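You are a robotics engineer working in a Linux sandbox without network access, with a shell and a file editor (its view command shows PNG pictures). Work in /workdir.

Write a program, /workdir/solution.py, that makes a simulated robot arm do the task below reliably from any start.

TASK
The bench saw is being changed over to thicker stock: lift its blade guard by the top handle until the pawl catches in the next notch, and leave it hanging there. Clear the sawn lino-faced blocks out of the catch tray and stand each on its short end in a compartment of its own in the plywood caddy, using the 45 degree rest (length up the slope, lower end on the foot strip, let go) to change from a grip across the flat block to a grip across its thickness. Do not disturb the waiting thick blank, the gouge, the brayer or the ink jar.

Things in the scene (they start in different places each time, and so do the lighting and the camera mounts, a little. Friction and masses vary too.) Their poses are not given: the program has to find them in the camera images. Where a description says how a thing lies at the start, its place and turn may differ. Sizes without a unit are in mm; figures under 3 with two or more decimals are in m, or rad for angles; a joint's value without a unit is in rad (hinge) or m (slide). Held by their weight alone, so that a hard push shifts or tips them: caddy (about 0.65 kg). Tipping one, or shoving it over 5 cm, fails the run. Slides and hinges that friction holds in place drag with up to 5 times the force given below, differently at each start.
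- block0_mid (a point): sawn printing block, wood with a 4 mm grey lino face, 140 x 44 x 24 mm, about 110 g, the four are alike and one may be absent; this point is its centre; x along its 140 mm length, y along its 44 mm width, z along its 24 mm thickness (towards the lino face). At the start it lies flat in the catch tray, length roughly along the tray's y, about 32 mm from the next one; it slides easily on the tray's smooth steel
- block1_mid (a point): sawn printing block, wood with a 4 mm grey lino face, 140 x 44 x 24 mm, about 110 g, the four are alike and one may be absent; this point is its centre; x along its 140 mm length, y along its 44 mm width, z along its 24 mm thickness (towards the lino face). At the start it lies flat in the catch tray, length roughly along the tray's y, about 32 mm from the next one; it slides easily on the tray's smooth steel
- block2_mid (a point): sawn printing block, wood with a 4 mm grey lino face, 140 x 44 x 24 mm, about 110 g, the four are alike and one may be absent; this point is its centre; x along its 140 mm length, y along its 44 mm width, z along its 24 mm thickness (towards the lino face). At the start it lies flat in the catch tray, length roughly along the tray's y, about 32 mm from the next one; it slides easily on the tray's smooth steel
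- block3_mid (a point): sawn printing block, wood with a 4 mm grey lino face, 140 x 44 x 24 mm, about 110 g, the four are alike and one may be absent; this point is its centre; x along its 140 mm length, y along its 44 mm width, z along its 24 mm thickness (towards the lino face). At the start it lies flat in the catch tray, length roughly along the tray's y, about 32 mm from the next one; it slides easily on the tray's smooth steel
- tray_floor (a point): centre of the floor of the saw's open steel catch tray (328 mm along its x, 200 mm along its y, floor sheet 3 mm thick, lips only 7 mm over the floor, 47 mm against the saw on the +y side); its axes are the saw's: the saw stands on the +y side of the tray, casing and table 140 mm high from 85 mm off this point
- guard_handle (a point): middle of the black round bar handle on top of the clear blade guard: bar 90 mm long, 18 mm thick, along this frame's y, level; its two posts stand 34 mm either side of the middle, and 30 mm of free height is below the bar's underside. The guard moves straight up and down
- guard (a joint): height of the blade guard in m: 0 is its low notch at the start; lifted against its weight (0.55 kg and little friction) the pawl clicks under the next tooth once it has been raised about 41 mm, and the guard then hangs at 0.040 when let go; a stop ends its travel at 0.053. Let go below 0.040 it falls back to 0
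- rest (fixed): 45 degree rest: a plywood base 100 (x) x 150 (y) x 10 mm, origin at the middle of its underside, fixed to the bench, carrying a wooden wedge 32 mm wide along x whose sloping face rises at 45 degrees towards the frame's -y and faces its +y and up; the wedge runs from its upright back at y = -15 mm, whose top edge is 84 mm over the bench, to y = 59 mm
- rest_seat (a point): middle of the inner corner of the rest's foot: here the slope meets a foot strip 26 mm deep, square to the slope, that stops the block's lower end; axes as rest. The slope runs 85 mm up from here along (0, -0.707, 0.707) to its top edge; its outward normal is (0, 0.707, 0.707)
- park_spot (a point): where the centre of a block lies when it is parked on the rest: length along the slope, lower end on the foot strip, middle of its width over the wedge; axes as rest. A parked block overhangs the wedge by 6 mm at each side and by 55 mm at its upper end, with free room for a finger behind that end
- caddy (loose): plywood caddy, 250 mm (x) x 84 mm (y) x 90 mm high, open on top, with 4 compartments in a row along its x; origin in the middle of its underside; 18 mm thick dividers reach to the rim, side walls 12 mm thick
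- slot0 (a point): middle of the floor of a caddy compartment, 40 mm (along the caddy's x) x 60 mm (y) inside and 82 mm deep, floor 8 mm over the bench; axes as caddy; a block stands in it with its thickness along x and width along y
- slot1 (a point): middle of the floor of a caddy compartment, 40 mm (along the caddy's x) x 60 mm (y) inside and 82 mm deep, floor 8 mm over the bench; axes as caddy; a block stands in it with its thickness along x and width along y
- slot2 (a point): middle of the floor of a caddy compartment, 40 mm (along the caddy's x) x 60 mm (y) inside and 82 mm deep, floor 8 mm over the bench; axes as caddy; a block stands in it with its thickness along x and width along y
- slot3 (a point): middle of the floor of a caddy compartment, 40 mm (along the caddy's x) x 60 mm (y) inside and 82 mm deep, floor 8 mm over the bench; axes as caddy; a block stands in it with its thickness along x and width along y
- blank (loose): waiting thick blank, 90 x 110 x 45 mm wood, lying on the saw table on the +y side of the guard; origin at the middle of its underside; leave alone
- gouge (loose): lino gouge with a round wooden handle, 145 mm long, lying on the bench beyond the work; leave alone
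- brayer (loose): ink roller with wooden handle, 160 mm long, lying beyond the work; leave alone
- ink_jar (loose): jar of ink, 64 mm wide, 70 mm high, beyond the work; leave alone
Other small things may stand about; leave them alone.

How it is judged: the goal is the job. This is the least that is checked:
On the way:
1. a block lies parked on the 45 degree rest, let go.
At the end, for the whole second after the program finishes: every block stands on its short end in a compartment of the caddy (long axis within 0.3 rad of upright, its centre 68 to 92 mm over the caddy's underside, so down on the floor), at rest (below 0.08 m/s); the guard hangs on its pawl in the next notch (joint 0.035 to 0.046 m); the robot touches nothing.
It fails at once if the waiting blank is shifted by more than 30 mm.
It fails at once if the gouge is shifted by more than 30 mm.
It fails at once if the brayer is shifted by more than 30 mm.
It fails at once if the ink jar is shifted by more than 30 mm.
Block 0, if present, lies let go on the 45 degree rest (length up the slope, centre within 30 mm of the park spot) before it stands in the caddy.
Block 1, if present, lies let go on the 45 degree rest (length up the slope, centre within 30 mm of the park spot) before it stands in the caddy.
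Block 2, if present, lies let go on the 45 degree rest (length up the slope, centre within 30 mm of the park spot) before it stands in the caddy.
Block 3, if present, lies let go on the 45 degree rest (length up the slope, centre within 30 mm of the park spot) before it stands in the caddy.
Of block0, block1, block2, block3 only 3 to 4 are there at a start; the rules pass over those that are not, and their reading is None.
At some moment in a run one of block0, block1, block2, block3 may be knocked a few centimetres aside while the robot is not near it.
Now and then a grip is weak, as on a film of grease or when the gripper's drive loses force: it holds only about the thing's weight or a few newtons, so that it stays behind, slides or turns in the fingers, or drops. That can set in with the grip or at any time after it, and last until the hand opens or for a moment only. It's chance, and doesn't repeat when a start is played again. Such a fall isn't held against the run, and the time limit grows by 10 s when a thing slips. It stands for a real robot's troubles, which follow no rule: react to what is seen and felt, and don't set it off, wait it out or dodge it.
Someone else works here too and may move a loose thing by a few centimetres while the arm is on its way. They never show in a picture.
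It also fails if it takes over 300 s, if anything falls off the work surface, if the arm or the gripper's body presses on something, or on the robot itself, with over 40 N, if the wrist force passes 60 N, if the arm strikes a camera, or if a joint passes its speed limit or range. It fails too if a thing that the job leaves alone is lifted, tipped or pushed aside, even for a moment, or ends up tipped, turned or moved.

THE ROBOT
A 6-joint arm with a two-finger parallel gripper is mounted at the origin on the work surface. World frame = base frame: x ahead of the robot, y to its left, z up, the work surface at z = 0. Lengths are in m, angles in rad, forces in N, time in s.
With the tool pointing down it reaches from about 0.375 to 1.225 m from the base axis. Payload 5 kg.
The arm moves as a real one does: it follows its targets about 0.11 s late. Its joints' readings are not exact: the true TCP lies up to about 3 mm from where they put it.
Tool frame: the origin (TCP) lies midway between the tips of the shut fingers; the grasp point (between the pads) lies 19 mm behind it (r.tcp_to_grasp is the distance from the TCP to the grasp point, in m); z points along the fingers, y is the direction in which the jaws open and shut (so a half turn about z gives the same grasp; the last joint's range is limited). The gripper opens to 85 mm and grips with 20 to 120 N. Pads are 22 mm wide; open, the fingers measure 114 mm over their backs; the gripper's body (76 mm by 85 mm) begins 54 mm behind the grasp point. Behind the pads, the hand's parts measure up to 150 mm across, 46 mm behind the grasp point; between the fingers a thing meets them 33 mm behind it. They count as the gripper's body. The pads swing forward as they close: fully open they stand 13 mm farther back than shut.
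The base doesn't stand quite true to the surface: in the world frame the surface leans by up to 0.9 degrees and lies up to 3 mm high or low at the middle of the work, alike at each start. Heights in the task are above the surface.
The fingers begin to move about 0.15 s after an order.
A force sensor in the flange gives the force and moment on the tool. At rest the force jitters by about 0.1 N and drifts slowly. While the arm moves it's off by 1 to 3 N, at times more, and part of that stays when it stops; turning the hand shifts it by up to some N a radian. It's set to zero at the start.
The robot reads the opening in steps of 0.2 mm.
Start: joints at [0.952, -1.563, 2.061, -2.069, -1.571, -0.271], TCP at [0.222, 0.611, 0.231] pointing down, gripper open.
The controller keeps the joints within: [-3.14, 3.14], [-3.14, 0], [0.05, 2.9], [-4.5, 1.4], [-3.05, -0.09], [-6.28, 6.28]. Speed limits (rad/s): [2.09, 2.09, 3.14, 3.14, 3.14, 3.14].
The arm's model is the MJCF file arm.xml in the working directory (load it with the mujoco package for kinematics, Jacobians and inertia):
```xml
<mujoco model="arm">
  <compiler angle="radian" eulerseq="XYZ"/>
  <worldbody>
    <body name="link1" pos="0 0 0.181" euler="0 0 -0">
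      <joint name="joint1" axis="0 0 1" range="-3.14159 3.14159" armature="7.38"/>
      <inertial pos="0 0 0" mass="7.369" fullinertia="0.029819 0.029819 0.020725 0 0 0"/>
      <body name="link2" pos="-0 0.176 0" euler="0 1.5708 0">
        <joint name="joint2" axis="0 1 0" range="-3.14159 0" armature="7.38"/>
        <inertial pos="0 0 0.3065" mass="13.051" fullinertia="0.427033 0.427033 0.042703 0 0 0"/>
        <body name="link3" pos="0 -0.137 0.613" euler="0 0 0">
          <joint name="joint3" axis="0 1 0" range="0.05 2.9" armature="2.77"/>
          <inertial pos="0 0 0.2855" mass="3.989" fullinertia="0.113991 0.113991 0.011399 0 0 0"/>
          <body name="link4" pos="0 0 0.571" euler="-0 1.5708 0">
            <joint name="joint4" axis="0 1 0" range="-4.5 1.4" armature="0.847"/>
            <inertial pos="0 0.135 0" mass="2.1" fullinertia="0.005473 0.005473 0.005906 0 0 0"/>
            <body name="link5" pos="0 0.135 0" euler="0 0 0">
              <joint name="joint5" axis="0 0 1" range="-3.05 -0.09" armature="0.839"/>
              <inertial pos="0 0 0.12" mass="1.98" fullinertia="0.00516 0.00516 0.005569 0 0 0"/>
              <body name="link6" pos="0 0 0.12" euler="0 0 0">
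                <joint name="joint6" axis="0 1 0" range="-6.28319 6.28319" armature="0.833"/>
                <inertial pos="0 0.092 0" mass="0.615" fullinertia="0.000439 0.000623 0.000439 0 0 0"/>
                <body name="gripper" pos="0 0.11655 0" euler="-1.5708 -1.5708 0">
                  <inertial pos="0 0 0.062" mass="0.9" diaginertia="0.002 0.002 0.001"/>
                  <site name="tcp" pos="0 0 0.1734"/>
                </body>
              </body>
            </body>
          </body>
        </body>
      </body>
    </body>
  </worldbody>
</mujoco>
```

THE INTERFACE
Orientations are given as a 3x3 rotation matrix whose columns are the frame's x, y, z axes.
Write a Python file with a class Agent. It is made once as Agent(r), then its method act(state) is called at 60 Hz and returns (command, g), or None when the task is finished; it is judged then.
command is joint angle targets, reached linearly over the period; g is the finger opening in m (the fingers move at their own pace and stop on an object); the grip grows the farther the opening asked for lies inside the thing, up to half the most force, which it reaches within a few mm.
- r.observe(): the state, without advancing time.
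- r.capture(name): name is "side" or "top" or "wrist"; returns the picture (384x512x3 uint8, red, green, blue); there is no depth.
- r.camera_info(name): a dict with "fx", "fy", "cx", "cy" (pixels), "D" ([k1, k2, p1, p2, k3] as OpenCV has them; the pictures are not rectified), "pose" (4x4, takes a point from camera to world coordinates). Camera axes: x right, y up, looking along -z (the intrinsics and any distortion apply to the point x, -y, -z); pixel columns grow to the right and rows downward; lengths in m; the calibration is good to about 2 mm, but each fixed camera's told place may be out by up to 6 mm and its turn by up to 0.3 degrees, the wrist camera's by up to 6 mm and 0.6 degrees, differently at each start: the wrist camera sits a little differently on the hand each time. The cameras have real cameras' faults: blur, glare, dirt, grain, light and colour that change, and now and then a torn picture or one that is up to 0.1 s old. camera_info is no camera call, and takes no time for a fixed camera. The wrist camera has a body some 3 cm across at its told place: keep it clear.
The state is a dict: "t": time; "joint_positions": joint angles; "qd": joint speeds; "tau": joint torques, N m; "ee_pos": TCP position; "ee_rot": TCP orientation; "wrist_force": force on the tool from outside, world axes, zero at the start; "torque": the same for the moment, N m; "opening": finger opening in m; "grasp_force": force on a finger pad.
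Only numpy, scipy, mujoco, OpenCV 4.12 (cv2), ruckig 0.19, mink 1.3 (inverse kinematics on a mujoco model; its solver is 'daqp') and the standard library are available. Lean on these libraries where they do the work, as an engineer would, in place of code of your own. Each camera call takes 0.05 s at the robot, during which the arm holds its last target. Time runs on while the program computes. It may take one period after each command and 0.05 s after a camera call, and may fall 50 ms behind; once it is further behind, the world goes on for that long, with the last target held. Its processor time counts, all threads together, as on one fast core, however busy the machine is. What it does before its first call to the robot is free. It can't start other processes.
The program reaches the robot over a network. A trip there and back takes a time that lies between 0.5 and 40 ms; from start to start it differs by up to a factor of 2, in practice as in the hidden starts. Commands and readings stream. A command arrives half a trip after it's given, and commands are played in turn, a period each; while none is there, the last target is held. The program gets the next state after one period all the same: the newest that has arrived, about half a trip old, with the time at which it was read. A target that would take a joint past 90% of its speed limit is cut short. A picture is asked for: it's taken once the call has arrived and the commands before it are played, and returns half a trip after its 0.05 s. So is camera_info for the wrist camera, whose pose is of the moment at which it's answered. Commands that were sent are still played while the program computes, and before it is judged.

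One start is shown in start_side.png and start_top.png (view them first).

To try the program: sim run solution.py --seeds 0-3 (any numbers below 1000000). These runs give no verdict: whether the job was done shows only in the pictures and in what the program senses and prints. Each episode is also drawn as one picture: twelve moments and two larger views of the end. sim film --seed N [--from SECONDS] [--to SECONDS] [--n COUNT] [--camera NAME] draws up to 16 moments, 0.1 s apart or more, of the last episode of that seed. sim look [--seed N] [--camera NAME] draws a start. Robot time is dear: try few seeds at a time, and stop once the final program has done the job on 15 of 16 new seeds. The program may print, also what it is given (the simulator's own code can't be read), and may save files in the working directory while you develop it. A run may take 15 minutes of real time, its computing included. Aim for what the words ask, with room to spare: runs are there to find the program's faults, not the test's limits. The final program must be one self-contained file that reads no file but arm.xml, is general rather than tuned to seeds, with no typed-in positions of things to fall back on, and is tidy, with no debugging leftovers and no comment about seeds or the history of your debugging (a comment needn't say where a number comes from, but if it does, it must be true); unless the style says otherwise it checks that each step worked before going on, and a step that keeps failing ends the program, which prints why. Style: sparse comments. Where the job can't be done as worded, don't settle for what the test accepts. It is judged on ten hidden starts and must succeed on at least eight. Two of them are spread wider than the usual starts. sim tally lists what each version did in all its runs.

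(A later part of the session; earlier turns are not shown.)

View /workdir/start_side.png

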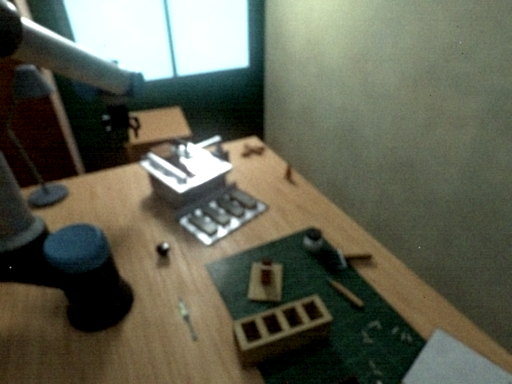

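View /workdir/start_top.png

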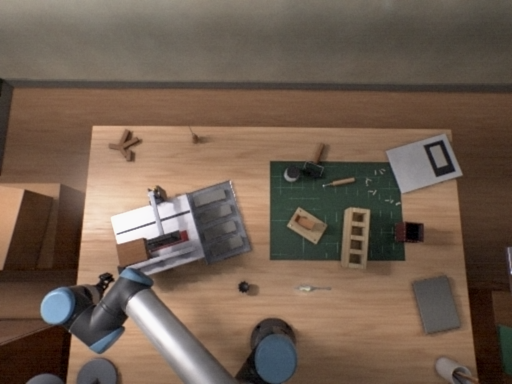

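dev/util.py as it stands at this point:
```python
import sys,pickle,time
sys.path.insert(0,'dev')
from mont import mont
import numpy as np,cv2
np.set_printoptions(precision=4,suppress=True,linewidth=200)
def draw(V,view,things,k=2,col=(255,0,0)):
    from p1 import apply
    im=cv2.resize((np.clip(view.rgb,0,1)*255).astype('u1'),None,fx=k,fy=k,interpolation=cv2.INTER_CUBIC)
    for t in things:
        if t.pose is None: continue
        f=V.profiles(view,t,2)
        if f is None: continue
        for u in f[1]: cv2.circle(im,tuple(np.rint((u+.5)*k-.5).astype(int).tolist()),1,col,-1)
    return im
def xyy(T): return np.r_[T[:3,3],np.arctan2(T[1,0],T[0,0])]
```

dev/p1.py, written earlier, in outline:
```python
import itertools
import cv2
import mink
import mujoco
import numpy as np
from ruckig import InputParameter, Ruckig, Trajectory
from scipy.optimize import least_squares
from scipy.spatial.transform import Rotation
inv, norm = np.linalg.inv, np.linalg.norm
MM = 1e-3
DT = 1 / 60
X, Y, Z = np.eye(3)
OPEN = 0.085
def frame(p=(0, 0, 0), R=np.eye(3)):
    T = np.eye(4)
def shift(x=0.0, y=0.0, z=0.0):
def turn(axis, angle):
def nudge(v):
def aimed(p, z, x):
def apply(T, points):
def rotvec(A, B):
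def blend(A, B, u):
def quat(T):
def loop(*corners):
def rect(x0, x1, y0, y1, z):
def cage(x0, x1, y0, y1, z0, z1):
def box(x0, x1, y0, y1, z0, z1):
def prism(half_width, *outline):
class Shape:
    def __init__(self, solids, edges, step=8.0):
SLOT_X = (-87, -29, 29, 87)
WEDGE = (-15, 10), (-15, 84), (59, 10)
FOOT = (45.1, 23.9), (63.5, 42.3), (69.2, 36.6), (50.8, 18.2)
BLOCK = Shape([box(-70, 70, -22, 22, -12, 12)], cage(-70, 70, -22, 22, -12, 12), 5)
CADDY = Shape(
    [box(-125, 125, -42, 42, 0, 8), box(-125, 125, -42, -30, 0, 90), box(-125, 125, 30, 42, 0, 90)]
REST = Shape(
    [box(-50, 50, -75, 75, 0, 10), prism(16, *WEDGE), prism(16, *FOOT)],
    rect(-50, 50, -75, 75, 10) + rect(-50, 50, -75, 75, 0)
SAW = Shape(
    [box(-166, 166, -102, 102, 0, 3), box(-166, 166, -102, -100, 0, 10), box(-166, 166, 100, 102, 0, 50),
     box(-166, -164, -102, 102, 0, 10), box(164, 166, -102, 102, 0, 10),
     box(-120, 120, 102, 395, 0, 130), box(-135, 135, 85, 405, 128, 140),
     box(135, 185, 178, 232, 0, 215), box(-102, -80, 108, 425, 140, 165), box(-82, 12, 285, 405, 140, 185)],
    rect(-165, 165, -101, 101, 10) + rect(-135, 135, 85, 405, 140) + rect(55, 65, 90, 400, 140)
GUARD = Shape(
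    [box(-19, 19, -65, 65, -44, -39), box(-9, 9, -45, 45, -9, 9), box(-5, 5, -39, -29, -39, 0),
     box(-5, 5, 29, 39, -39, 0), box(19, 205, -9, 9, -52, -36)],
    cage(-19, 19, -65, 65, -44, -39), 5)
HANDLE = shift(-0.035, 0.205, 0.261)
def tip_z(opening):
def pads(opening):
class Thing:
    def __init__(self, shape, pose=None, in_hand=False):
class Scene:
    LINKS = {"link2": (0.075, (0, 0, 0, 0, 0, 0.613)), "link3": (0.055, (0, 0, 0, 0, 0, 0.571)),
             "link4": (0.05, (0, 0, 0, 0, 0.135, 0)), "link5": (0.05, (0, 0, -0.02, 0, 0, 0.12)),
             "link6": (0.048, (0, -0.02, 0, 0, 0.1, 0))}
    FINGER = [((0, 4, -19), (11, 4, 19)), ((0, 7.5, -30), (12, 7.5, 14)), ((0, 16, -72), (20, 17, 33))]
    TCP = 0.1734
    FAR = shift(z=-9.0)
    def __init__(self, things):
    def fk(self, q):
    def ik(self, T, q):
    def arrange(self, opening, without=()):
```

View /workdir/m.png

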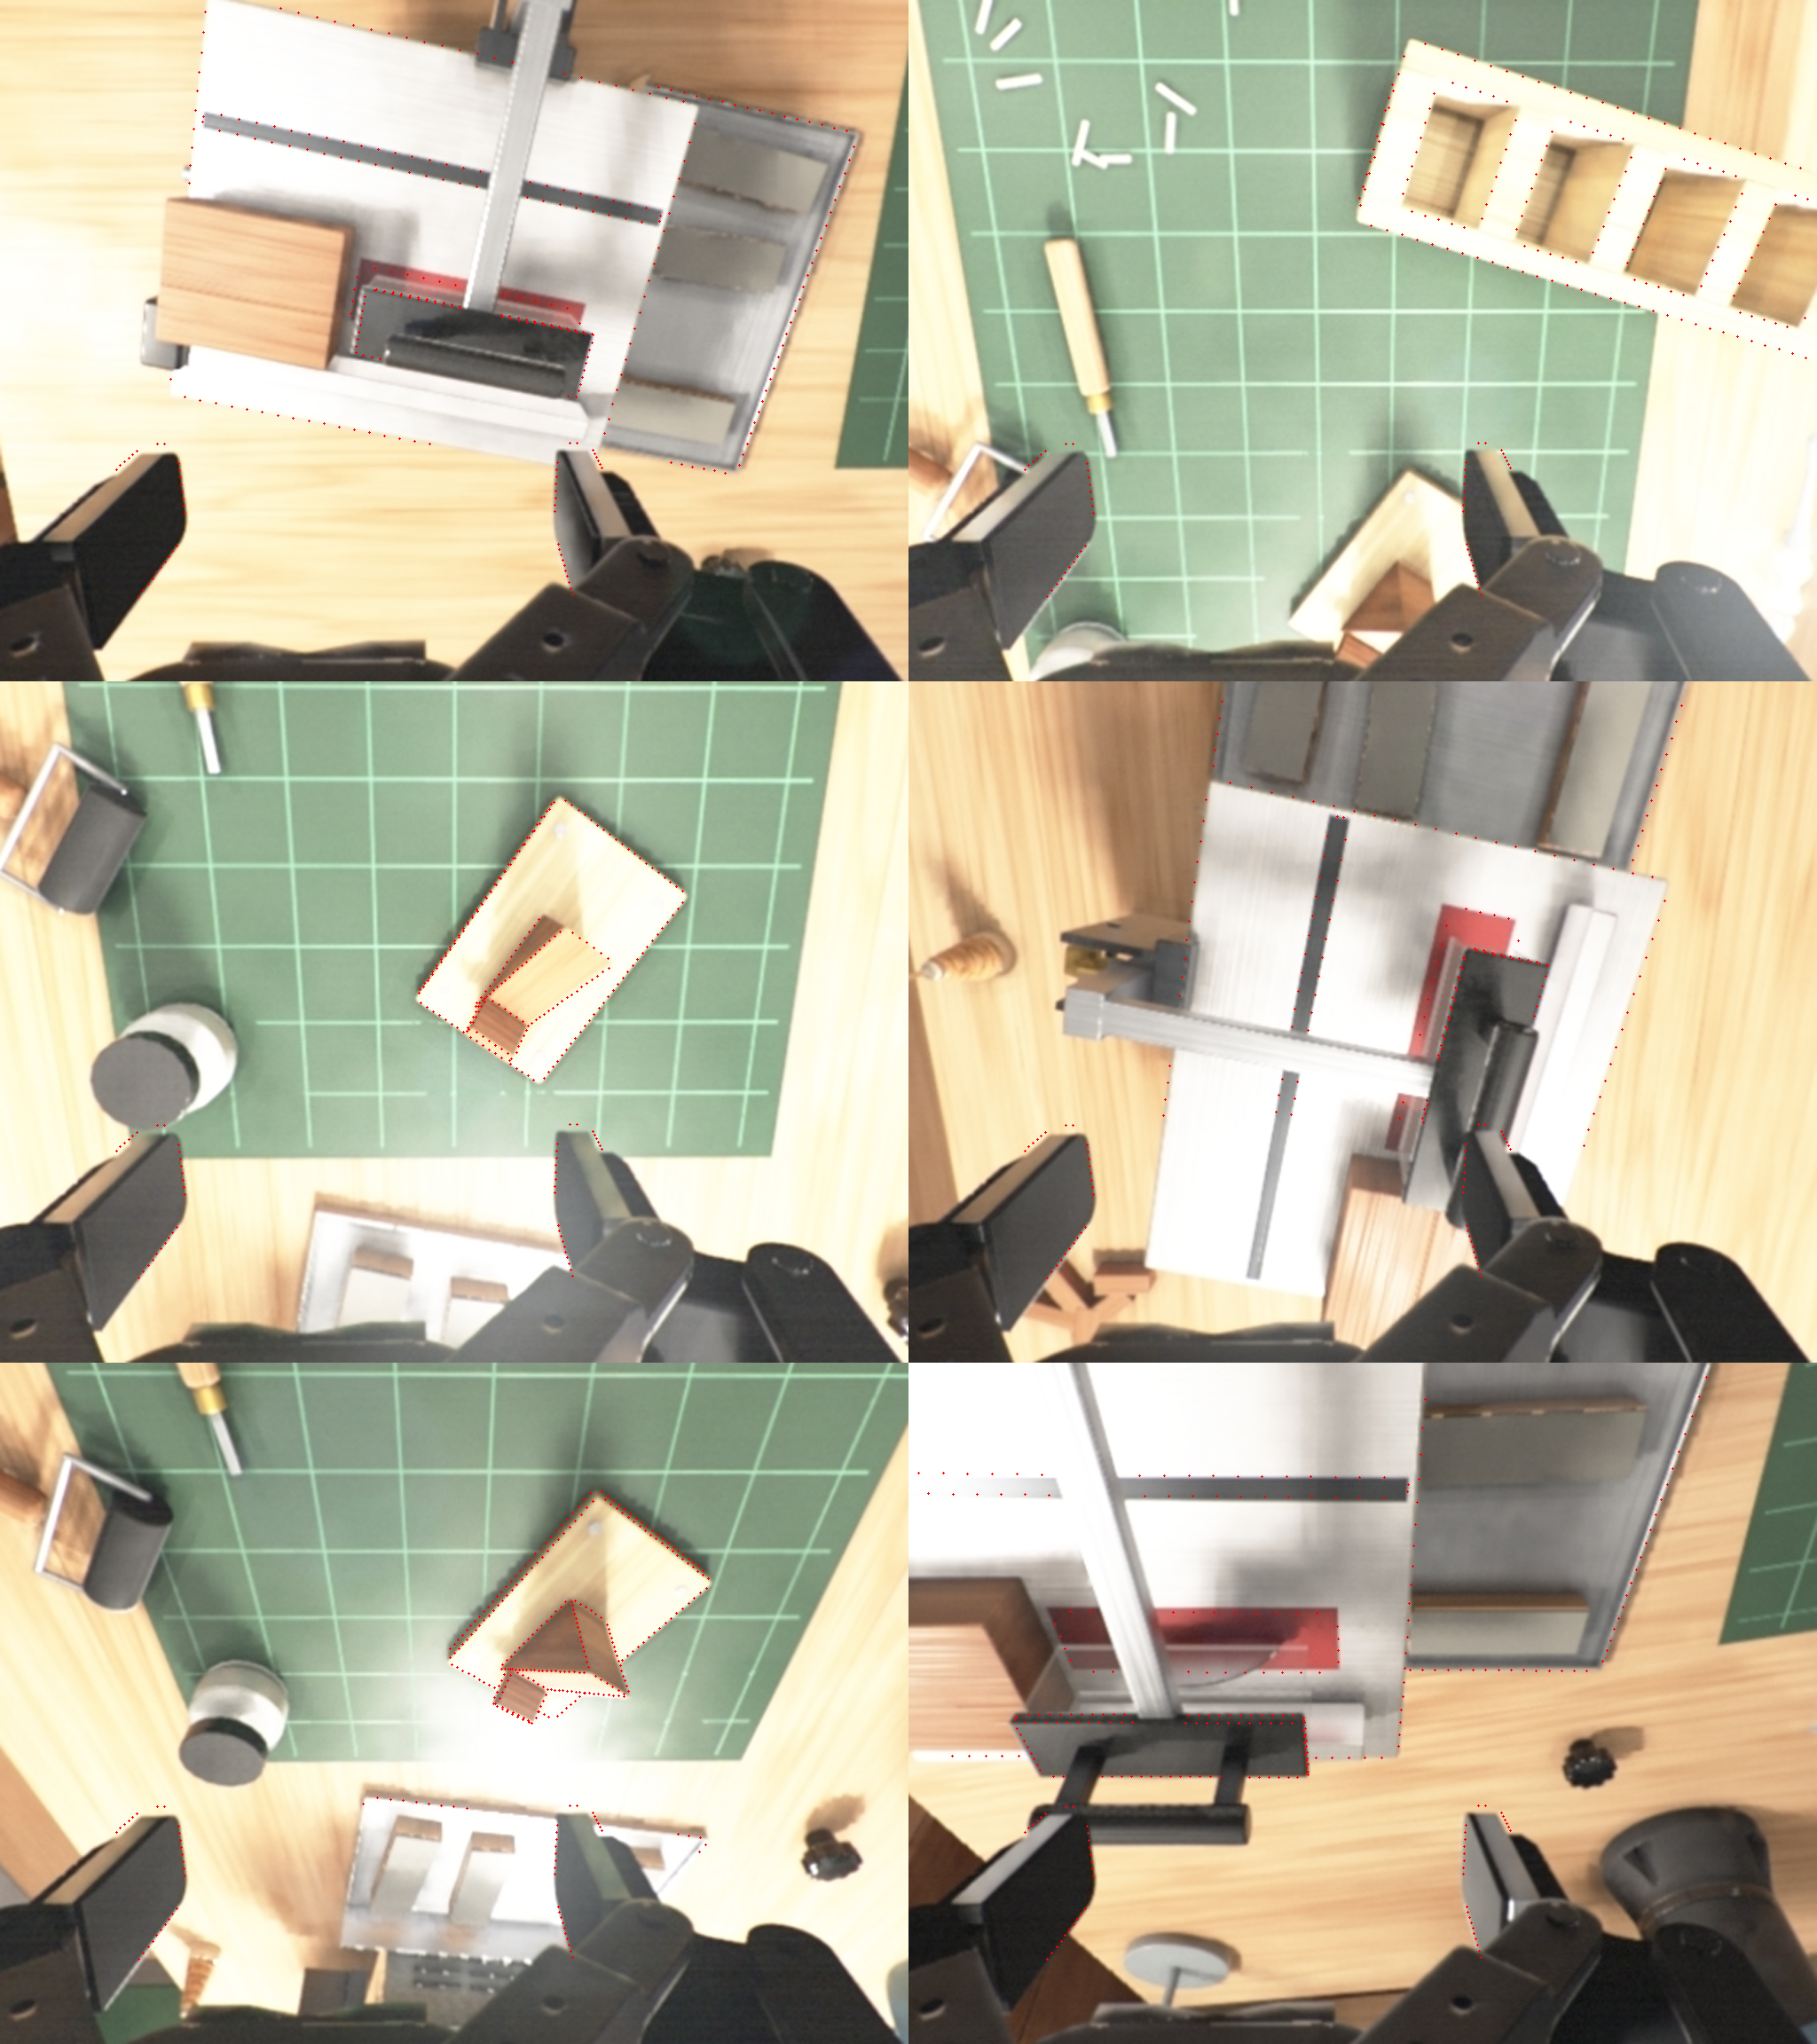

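```bash
cd /workdir; cat > dev/t2.py <<'E'
from util import *
from p1 import *
S=pickle.load(open('data/survey0.pkl','rb'))
saw,rest,caddy,guard=Thing(SAW),Thing(REST),Thing(CADDY),Thing(GUARD)
sc=Scene([saw,rest,caddy,guard]);V=Vision(sc)
ims=[]
for i in list(range(1,7))+list(range(9,33)):
    top=View([cv2.imread(f'pics/look_{i}.png')[...,::-1]],S[0]['ci'])
    out=[]
    for t,n in ((saw,120),(rest,48),(caddy,72)):
        f=V.search([top],t.shape,np.eye(4),[0.6,0,0],(0.3,0.6),0.005,np.arange(n)*2*np.pi/n,3);t.pose=f[0][1]
        out.append(f'{f[0][0]:.2f} {f[1][0]:.2f} {xyy(t.pose)[[0,1,3]].round(2)}')
    print(i,*out,sep=' | ')
    ims.append(draw(V,top,[saw,rest,caddy],1)[100:330,70:480])
mont(ims,nc=5)
E
python3 dev/t2.py
cat > dev/t3.py <<'E'
from util import *
from p1 import *
import p1
S=pickle.load(open('data/survey0.pkl','rb'))
saw,rest,caddy,guard=Thing(SAW,shift(.5212,.1825)@turn(Z,-.2028)),Thing(REST,shift(.4977,-.1304)@turn(Z,-.6347)),Thing(CADDY,shift(.4038,-.4027)@turn(Z,-.29)),Thing(GUARD)
sc=Scene([saw,rest,caddy,guard]);V=Vision(sc)
W=[View([s['im']],s['ci'],s['st']) for s in S if s['name']=='wrist']
sc.mount=inv(W[0].tool)@W[0].told;m0=sc.mount
guard.pose=saw.pose@shift(-.03,.203,.267)
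P=p1.pads;p1.pads=lambda o:Shape([],[((0,0,-900),(1,0,-900))])
V.calibrate(W,[saw,rest,caddy])
D=inv(m0)@sc.mount;print(D[:3,3],rotvec(np.eye(4),D),sc.bench[2])
guard.pose=saw.pose@shift(-.03,.203,.267)
fing=Thing(P(.0854),np.eye(4),True)
def segs(t,W,r=4):
  for i in np.unique(t.shape.index):
    k=t.shape.index==i;s=Shape([],[((0,0,0),(1,0,0))]);s.solids=t.shape.solids;s.points=t.shape.points[k];s.along=t.shape.along[k]
    u=Thing(s,t.pose,t.in_hand);n=sum(len(f[0]) for v in W if (f:=V.profiles(v,u,2)) is not None)
    if n==0: continue
    sup=V.fit(W,u,[.005]*3+[0]*3,(r,3,2));print(i,s.points[0]*1e3,s.along[0].round(1),n,round(sup,2),((inv(t.pose)@u.pose)[:3,3]*1e3).round(1))
for t in (saw,guard,fing):print();segs(t,W,8 if t is fing else 4)
E
python3 dev/t3.py
```

View /workdir/m.png

```text
1 | 0.81 0.34 [ 0.52  0.19 -0.21] | 0.83 0.55 [ 0.5  -0.13 -0.65] | 0.71 0.51 [ 0.4  -0.4  -0.26]
2 | 0.69 0.34 [0.55 0.24 0.58] | 0.80 0.59 [ 0.53 -0.14 -0.65] | 0.81 0.64 [ 0.42 -0.35  2.97]
3 | 0.77 0.34 [ 0.54  0.14 -0.05] | 0.84 0.57 [ 0.54 -0.13 -0.79] | 0.68 0.49 [ 0.5  -0.31 -0.17]
4 | 0.80 0.36 [0.54 0.19 0.31] | 0.80 0.55 [ 0.52 -0.41 -0.79] | 0.85 0.63 [ 0.56 -0.06 -0.17]
5 | 0.78 0.35 [0.5  0.17 0.16] | 0.83 0.52 [ 0.5  -0.16 -0.65] | 0.68 0.52 [ 0.41 -0.39 -0.09]
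6 | 0.76 0.39 [0.57 0.06 0.  ] | 0.81 0.55 [ 0.55 -0.15 -0.52] | 0.75 0.53 [ 0.39 -0.33 -0.17]
9 | 0.84 0.36 [ 0.47  0.2  -0.21] | 0.82 0.51 [ 0.5  -0.15 -0.79] | 0.73 0.55 [ 0.43 -0.38  2.88]
10 | 0.81 0.41 [ 0.52  0.06 -0.26] | 0.84 0.57 [ 0.5  -0.17 -0.65] | 0.76 0.55 [ 0.4  -0.33  2.79]
11 | 0.83 0.36 [0.54 0.12 0.  ] | 0.77 0.54 [ 0.48 -0.13 -0.65] | 0.67 0.53 [ 0.38 -0.31  2.79]
12 | 0.74 0.38 [ 0.56  0.03 -0.52] | 0.82 0.66 [ 0.48 -0.38 -0.52] | 0.74 0.59 [ 0.5  -0.2  -0.17]
13 | 0.86 0.36 [ 0.52  0.2  -0.26] | 0.80 0.55 [ 0.52 -0.13 -0.79] | 0.65 0.50 [ 0.46 -0.38 -0.17]
14 | 0.71 0.36 [ 0.55  0.04 -0.42] | 0.80 0.54 [ 0.52 -0.17 -0.52] | 0.69 0.49 [ 0.44 -0.42 -0.35]
15 | 0.79 0.33 [0.55 0.13 0.05] | 0.83 0.65 [ 0.48 -0.37 -0.65] | 0.83 0.60 [ 0.57 -0.15  2.97]
16 | 0.77 0.38 [ 0.53  0.13 -0.47] | 0.76 0.64 [ 0.5  -0.39 -0.52] | 0.80 0.62 [ 0.54 -0.18  2.97]
17 | 0.82 0.42 [0.52 0.21 0.  ] | 0.85 0.60 [ 0.49 -0.14 -0.79] | 0.75 0.51 [ 0.55 -0.33 -0.09]
18 | 0.77 0.37 [0.59 0.17 0.26] | 0.72 0.62 [ 0.52 -0.4  -0.65] | 0.85 0.68 [ 0.52 -0.22 -0.35]
19 | 0.67 0.35 [0.56 0.01 0.21] | 0.77 0.66 [ 0.5  -0.42 -0.65] | 0.82 0.65 [ 0.53 -0.21  2.97]
20 | 0.76 0.40 [0.54 0.05 0.05] | 0.71 0.63 [ 0.52 -0.41 -0.65] | 0.76 0.57 [ 0.54 -0.23 -0.17]
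21 | 0.79 0.37 [0.6  0.16 0.16] | 0.86 0.62 [ 0.5  -0.16 -0.65] | 0.77 0.53 [ 0.5  -0.35 -0.26]
22 | 0.82 0.42 [0.56 0.2  0.  ] | 0.84 0.63 [ 0.51 -0.13 -0.65] | 0.71 0.55 [ 0.43 -0.28 -0.26]
23 | 0.69 0.39 [0.6  0.02 0.16] | 0.74 0.66 [ 0.49 -0.38 -0.52] | 0.78 0.61 [ 0.52 -0.21 -0.26]
24 | 0.82 0.36 [ 0.48  0.24 -0.26] | 0.83 0.67 [ 0.48 -0.36 -0.65] | 0.83 0.61 [ 0.6  -0.11  2.97]
25 | 0.76 0.40 [0.58 0.08 0.  ] | 0.78 0.65 [ 0.51 -0.41 -0.52] | 0.81 0.60 [ 0.55 -0.2  -0.26]
26 | 0.74 0.40 [0.57 0.1  0.26] | 0.80 0.61 [ 0.52 -0.38 -0.65] | 0.81 0.58 [ 0.5  -0.13  2.97]
27 | 0.79 0.32 [0.54 0.14 0.26] | 0.80 0.63 [ 0.52 -0.16 -0.65] | 0.74 0.53 [ 0.52 -0.34 -0.26]
28 | 0.74 0.31 [0.54 0.17 0.31] | 0.81 0.60 [ 0.55 -0.14 -0.65] | 0.75 0.52 [ 0.52 -0.32  2.97]
29 | 0.79 0.39 [ 0.57  0.1  -0.21] | 0.79 0.61 [ 0.48 -0.38 -0.65] | 0.82 0.62 [ 0.57 -0.18 -0.35]
30 | 0.74 0.39 [ 0.6   0.04 -0.21] | 0.78 0.67 [ 0.48 -0.39 -0.52] | 0.78 0.63 [ 0.6  -0.15 -0.09]
31 | 0.76 0.35 [0.55 0.19 0.37] | 0.82 0.58 [ 0.52 -0.16 -0.52] | 0.69 0.52 [ 0.4  -0.36 -0.35]
32 | 0.83 0.36 [ 0.54  0.15 -0.1 ] | 0.83 0.60 [ 0.55 -0.18 -0.65] | 0.67 0.51 [ 0.46 -0.36 -0.17]
[-0.0027 -0.0029  0.0002] [0.0034 0.0083 0.0001] [ 0.0001 -0.0035  1.     -0.0009]

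0 [-153.6207 -101.       10.    ] [1. 0. 0.] 194 0.91 [-0.  -0.3  0.9]
1 [165.     -89.7778  10.    ] [0. 1. 0.] 117 0.89 [-0.4 -0.   0.8]
2 [153.6207 101.      10.    ] [-1.  0.  0.] 38 0.85 [-0.  -1.7 -3. ]
3 [-165.       89.7778   10.    ] [ 0. -1.  0.] 62 0.92 [ 1.7 -0.  -0.8]
4 [-123.2609   85.      140.    ] [1. 0. 0.] 140 0.88 [-0.   0.7  0.2]
5 [135.      96.4286 140.    ] [0. 1. 0.] 84 0.78 [-0.9  0.   0.4]
6 [123.2609 405.     140.    ] [-1.  0.  0.] 18 0.85 [-0.  -0.1 -0. ]
7 [-135.      393.5714  140.    ] [ 0. -1.  0.] 57 0.87 [0.9 0.  1.1]
9 [ 65.     101.4815 140.    ] [0. 1. 0.] 111 0.92 [0.5 0.  0.9]
11 [ 55.     388.5185 140.    ] [ 0. -1.  0.] 110 0.92 [-0.3 -0.   1.4]
12 [-48.2 125.  140. ] [1. 0. 0.] 16 0.95 [0.  0.3 2. ]
13 [-13.     136.4286 140.    ] [0. 1. 0.] 50 0.55 [-0.9 -0.  -0. ]
14 [-21.8 285.  140. ] [-1.  0.  0.] 12 0.78 [-0.  -0.3  0.8]
15 [-57.     273.5714 140.    ] [ 0. -1.  0.] 31 0.92 [4.7 0.  0.7]

0 [-14.7778 -65.     -44.    ] [1. 0. 0.] 32 0.94 [ 0.  -0.4  1.3]
1 [ 19.     -60.1852 -44.    ] [0. 1. 0.] 79 0.93 [-0.9  0.  -2.3]
2 [ 14.7778  65.     -44.    ] [-1.  0.  0.] 8 0.88 [-0.   1.2 -0.1]
4 [-14.7778 -65.     -39.    ] [1. 0. 0.] 40 0.94 [-0.  -0.6 -2.4]
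5 [ 19.     -60.1852 -39.    ] [0. 1. 0.] 107 0.89 [ 0.5  0.  -0.8]
6 [ 14.7778  65.     -39.    ] [-1.  0.  0.] 24 0.91 [-0.   1.1  1.3]
7 [-19.      60.1852 -39.    ] [ 0. -1.  0.] 73 0.92 [-0.9  0.  -0.9]

0 [ -6.2222 -42.7    -13.1858] [1. 0. 0.] 112 0.95 [ 0.  -0.2 -0.1]
2 [ 11.     -49.7    -16.9001] [ 0.  0. -1.] 84 0.88 [-0.8  0.7 -0. ]
3 [-11.     -42.7    -19.0949] [ 0.  0. -1.] 140 0.95 [-0.2  0.3 -0. ]
4 [ -6.2222  42.7    -13.1858] [1. 0. 0.] 112 0.92 [ 0.   0.6 -0.1]
6 [ 11.      49.7    -16.9001] [ 0.  0. -1.] 84 0.76 [-0.2 -0.3 -0. ]
7 [-11.      42.7    -19.0949] [ 0.  0. -1.] 140 0.84 [0.2 0.5 0. ]
```

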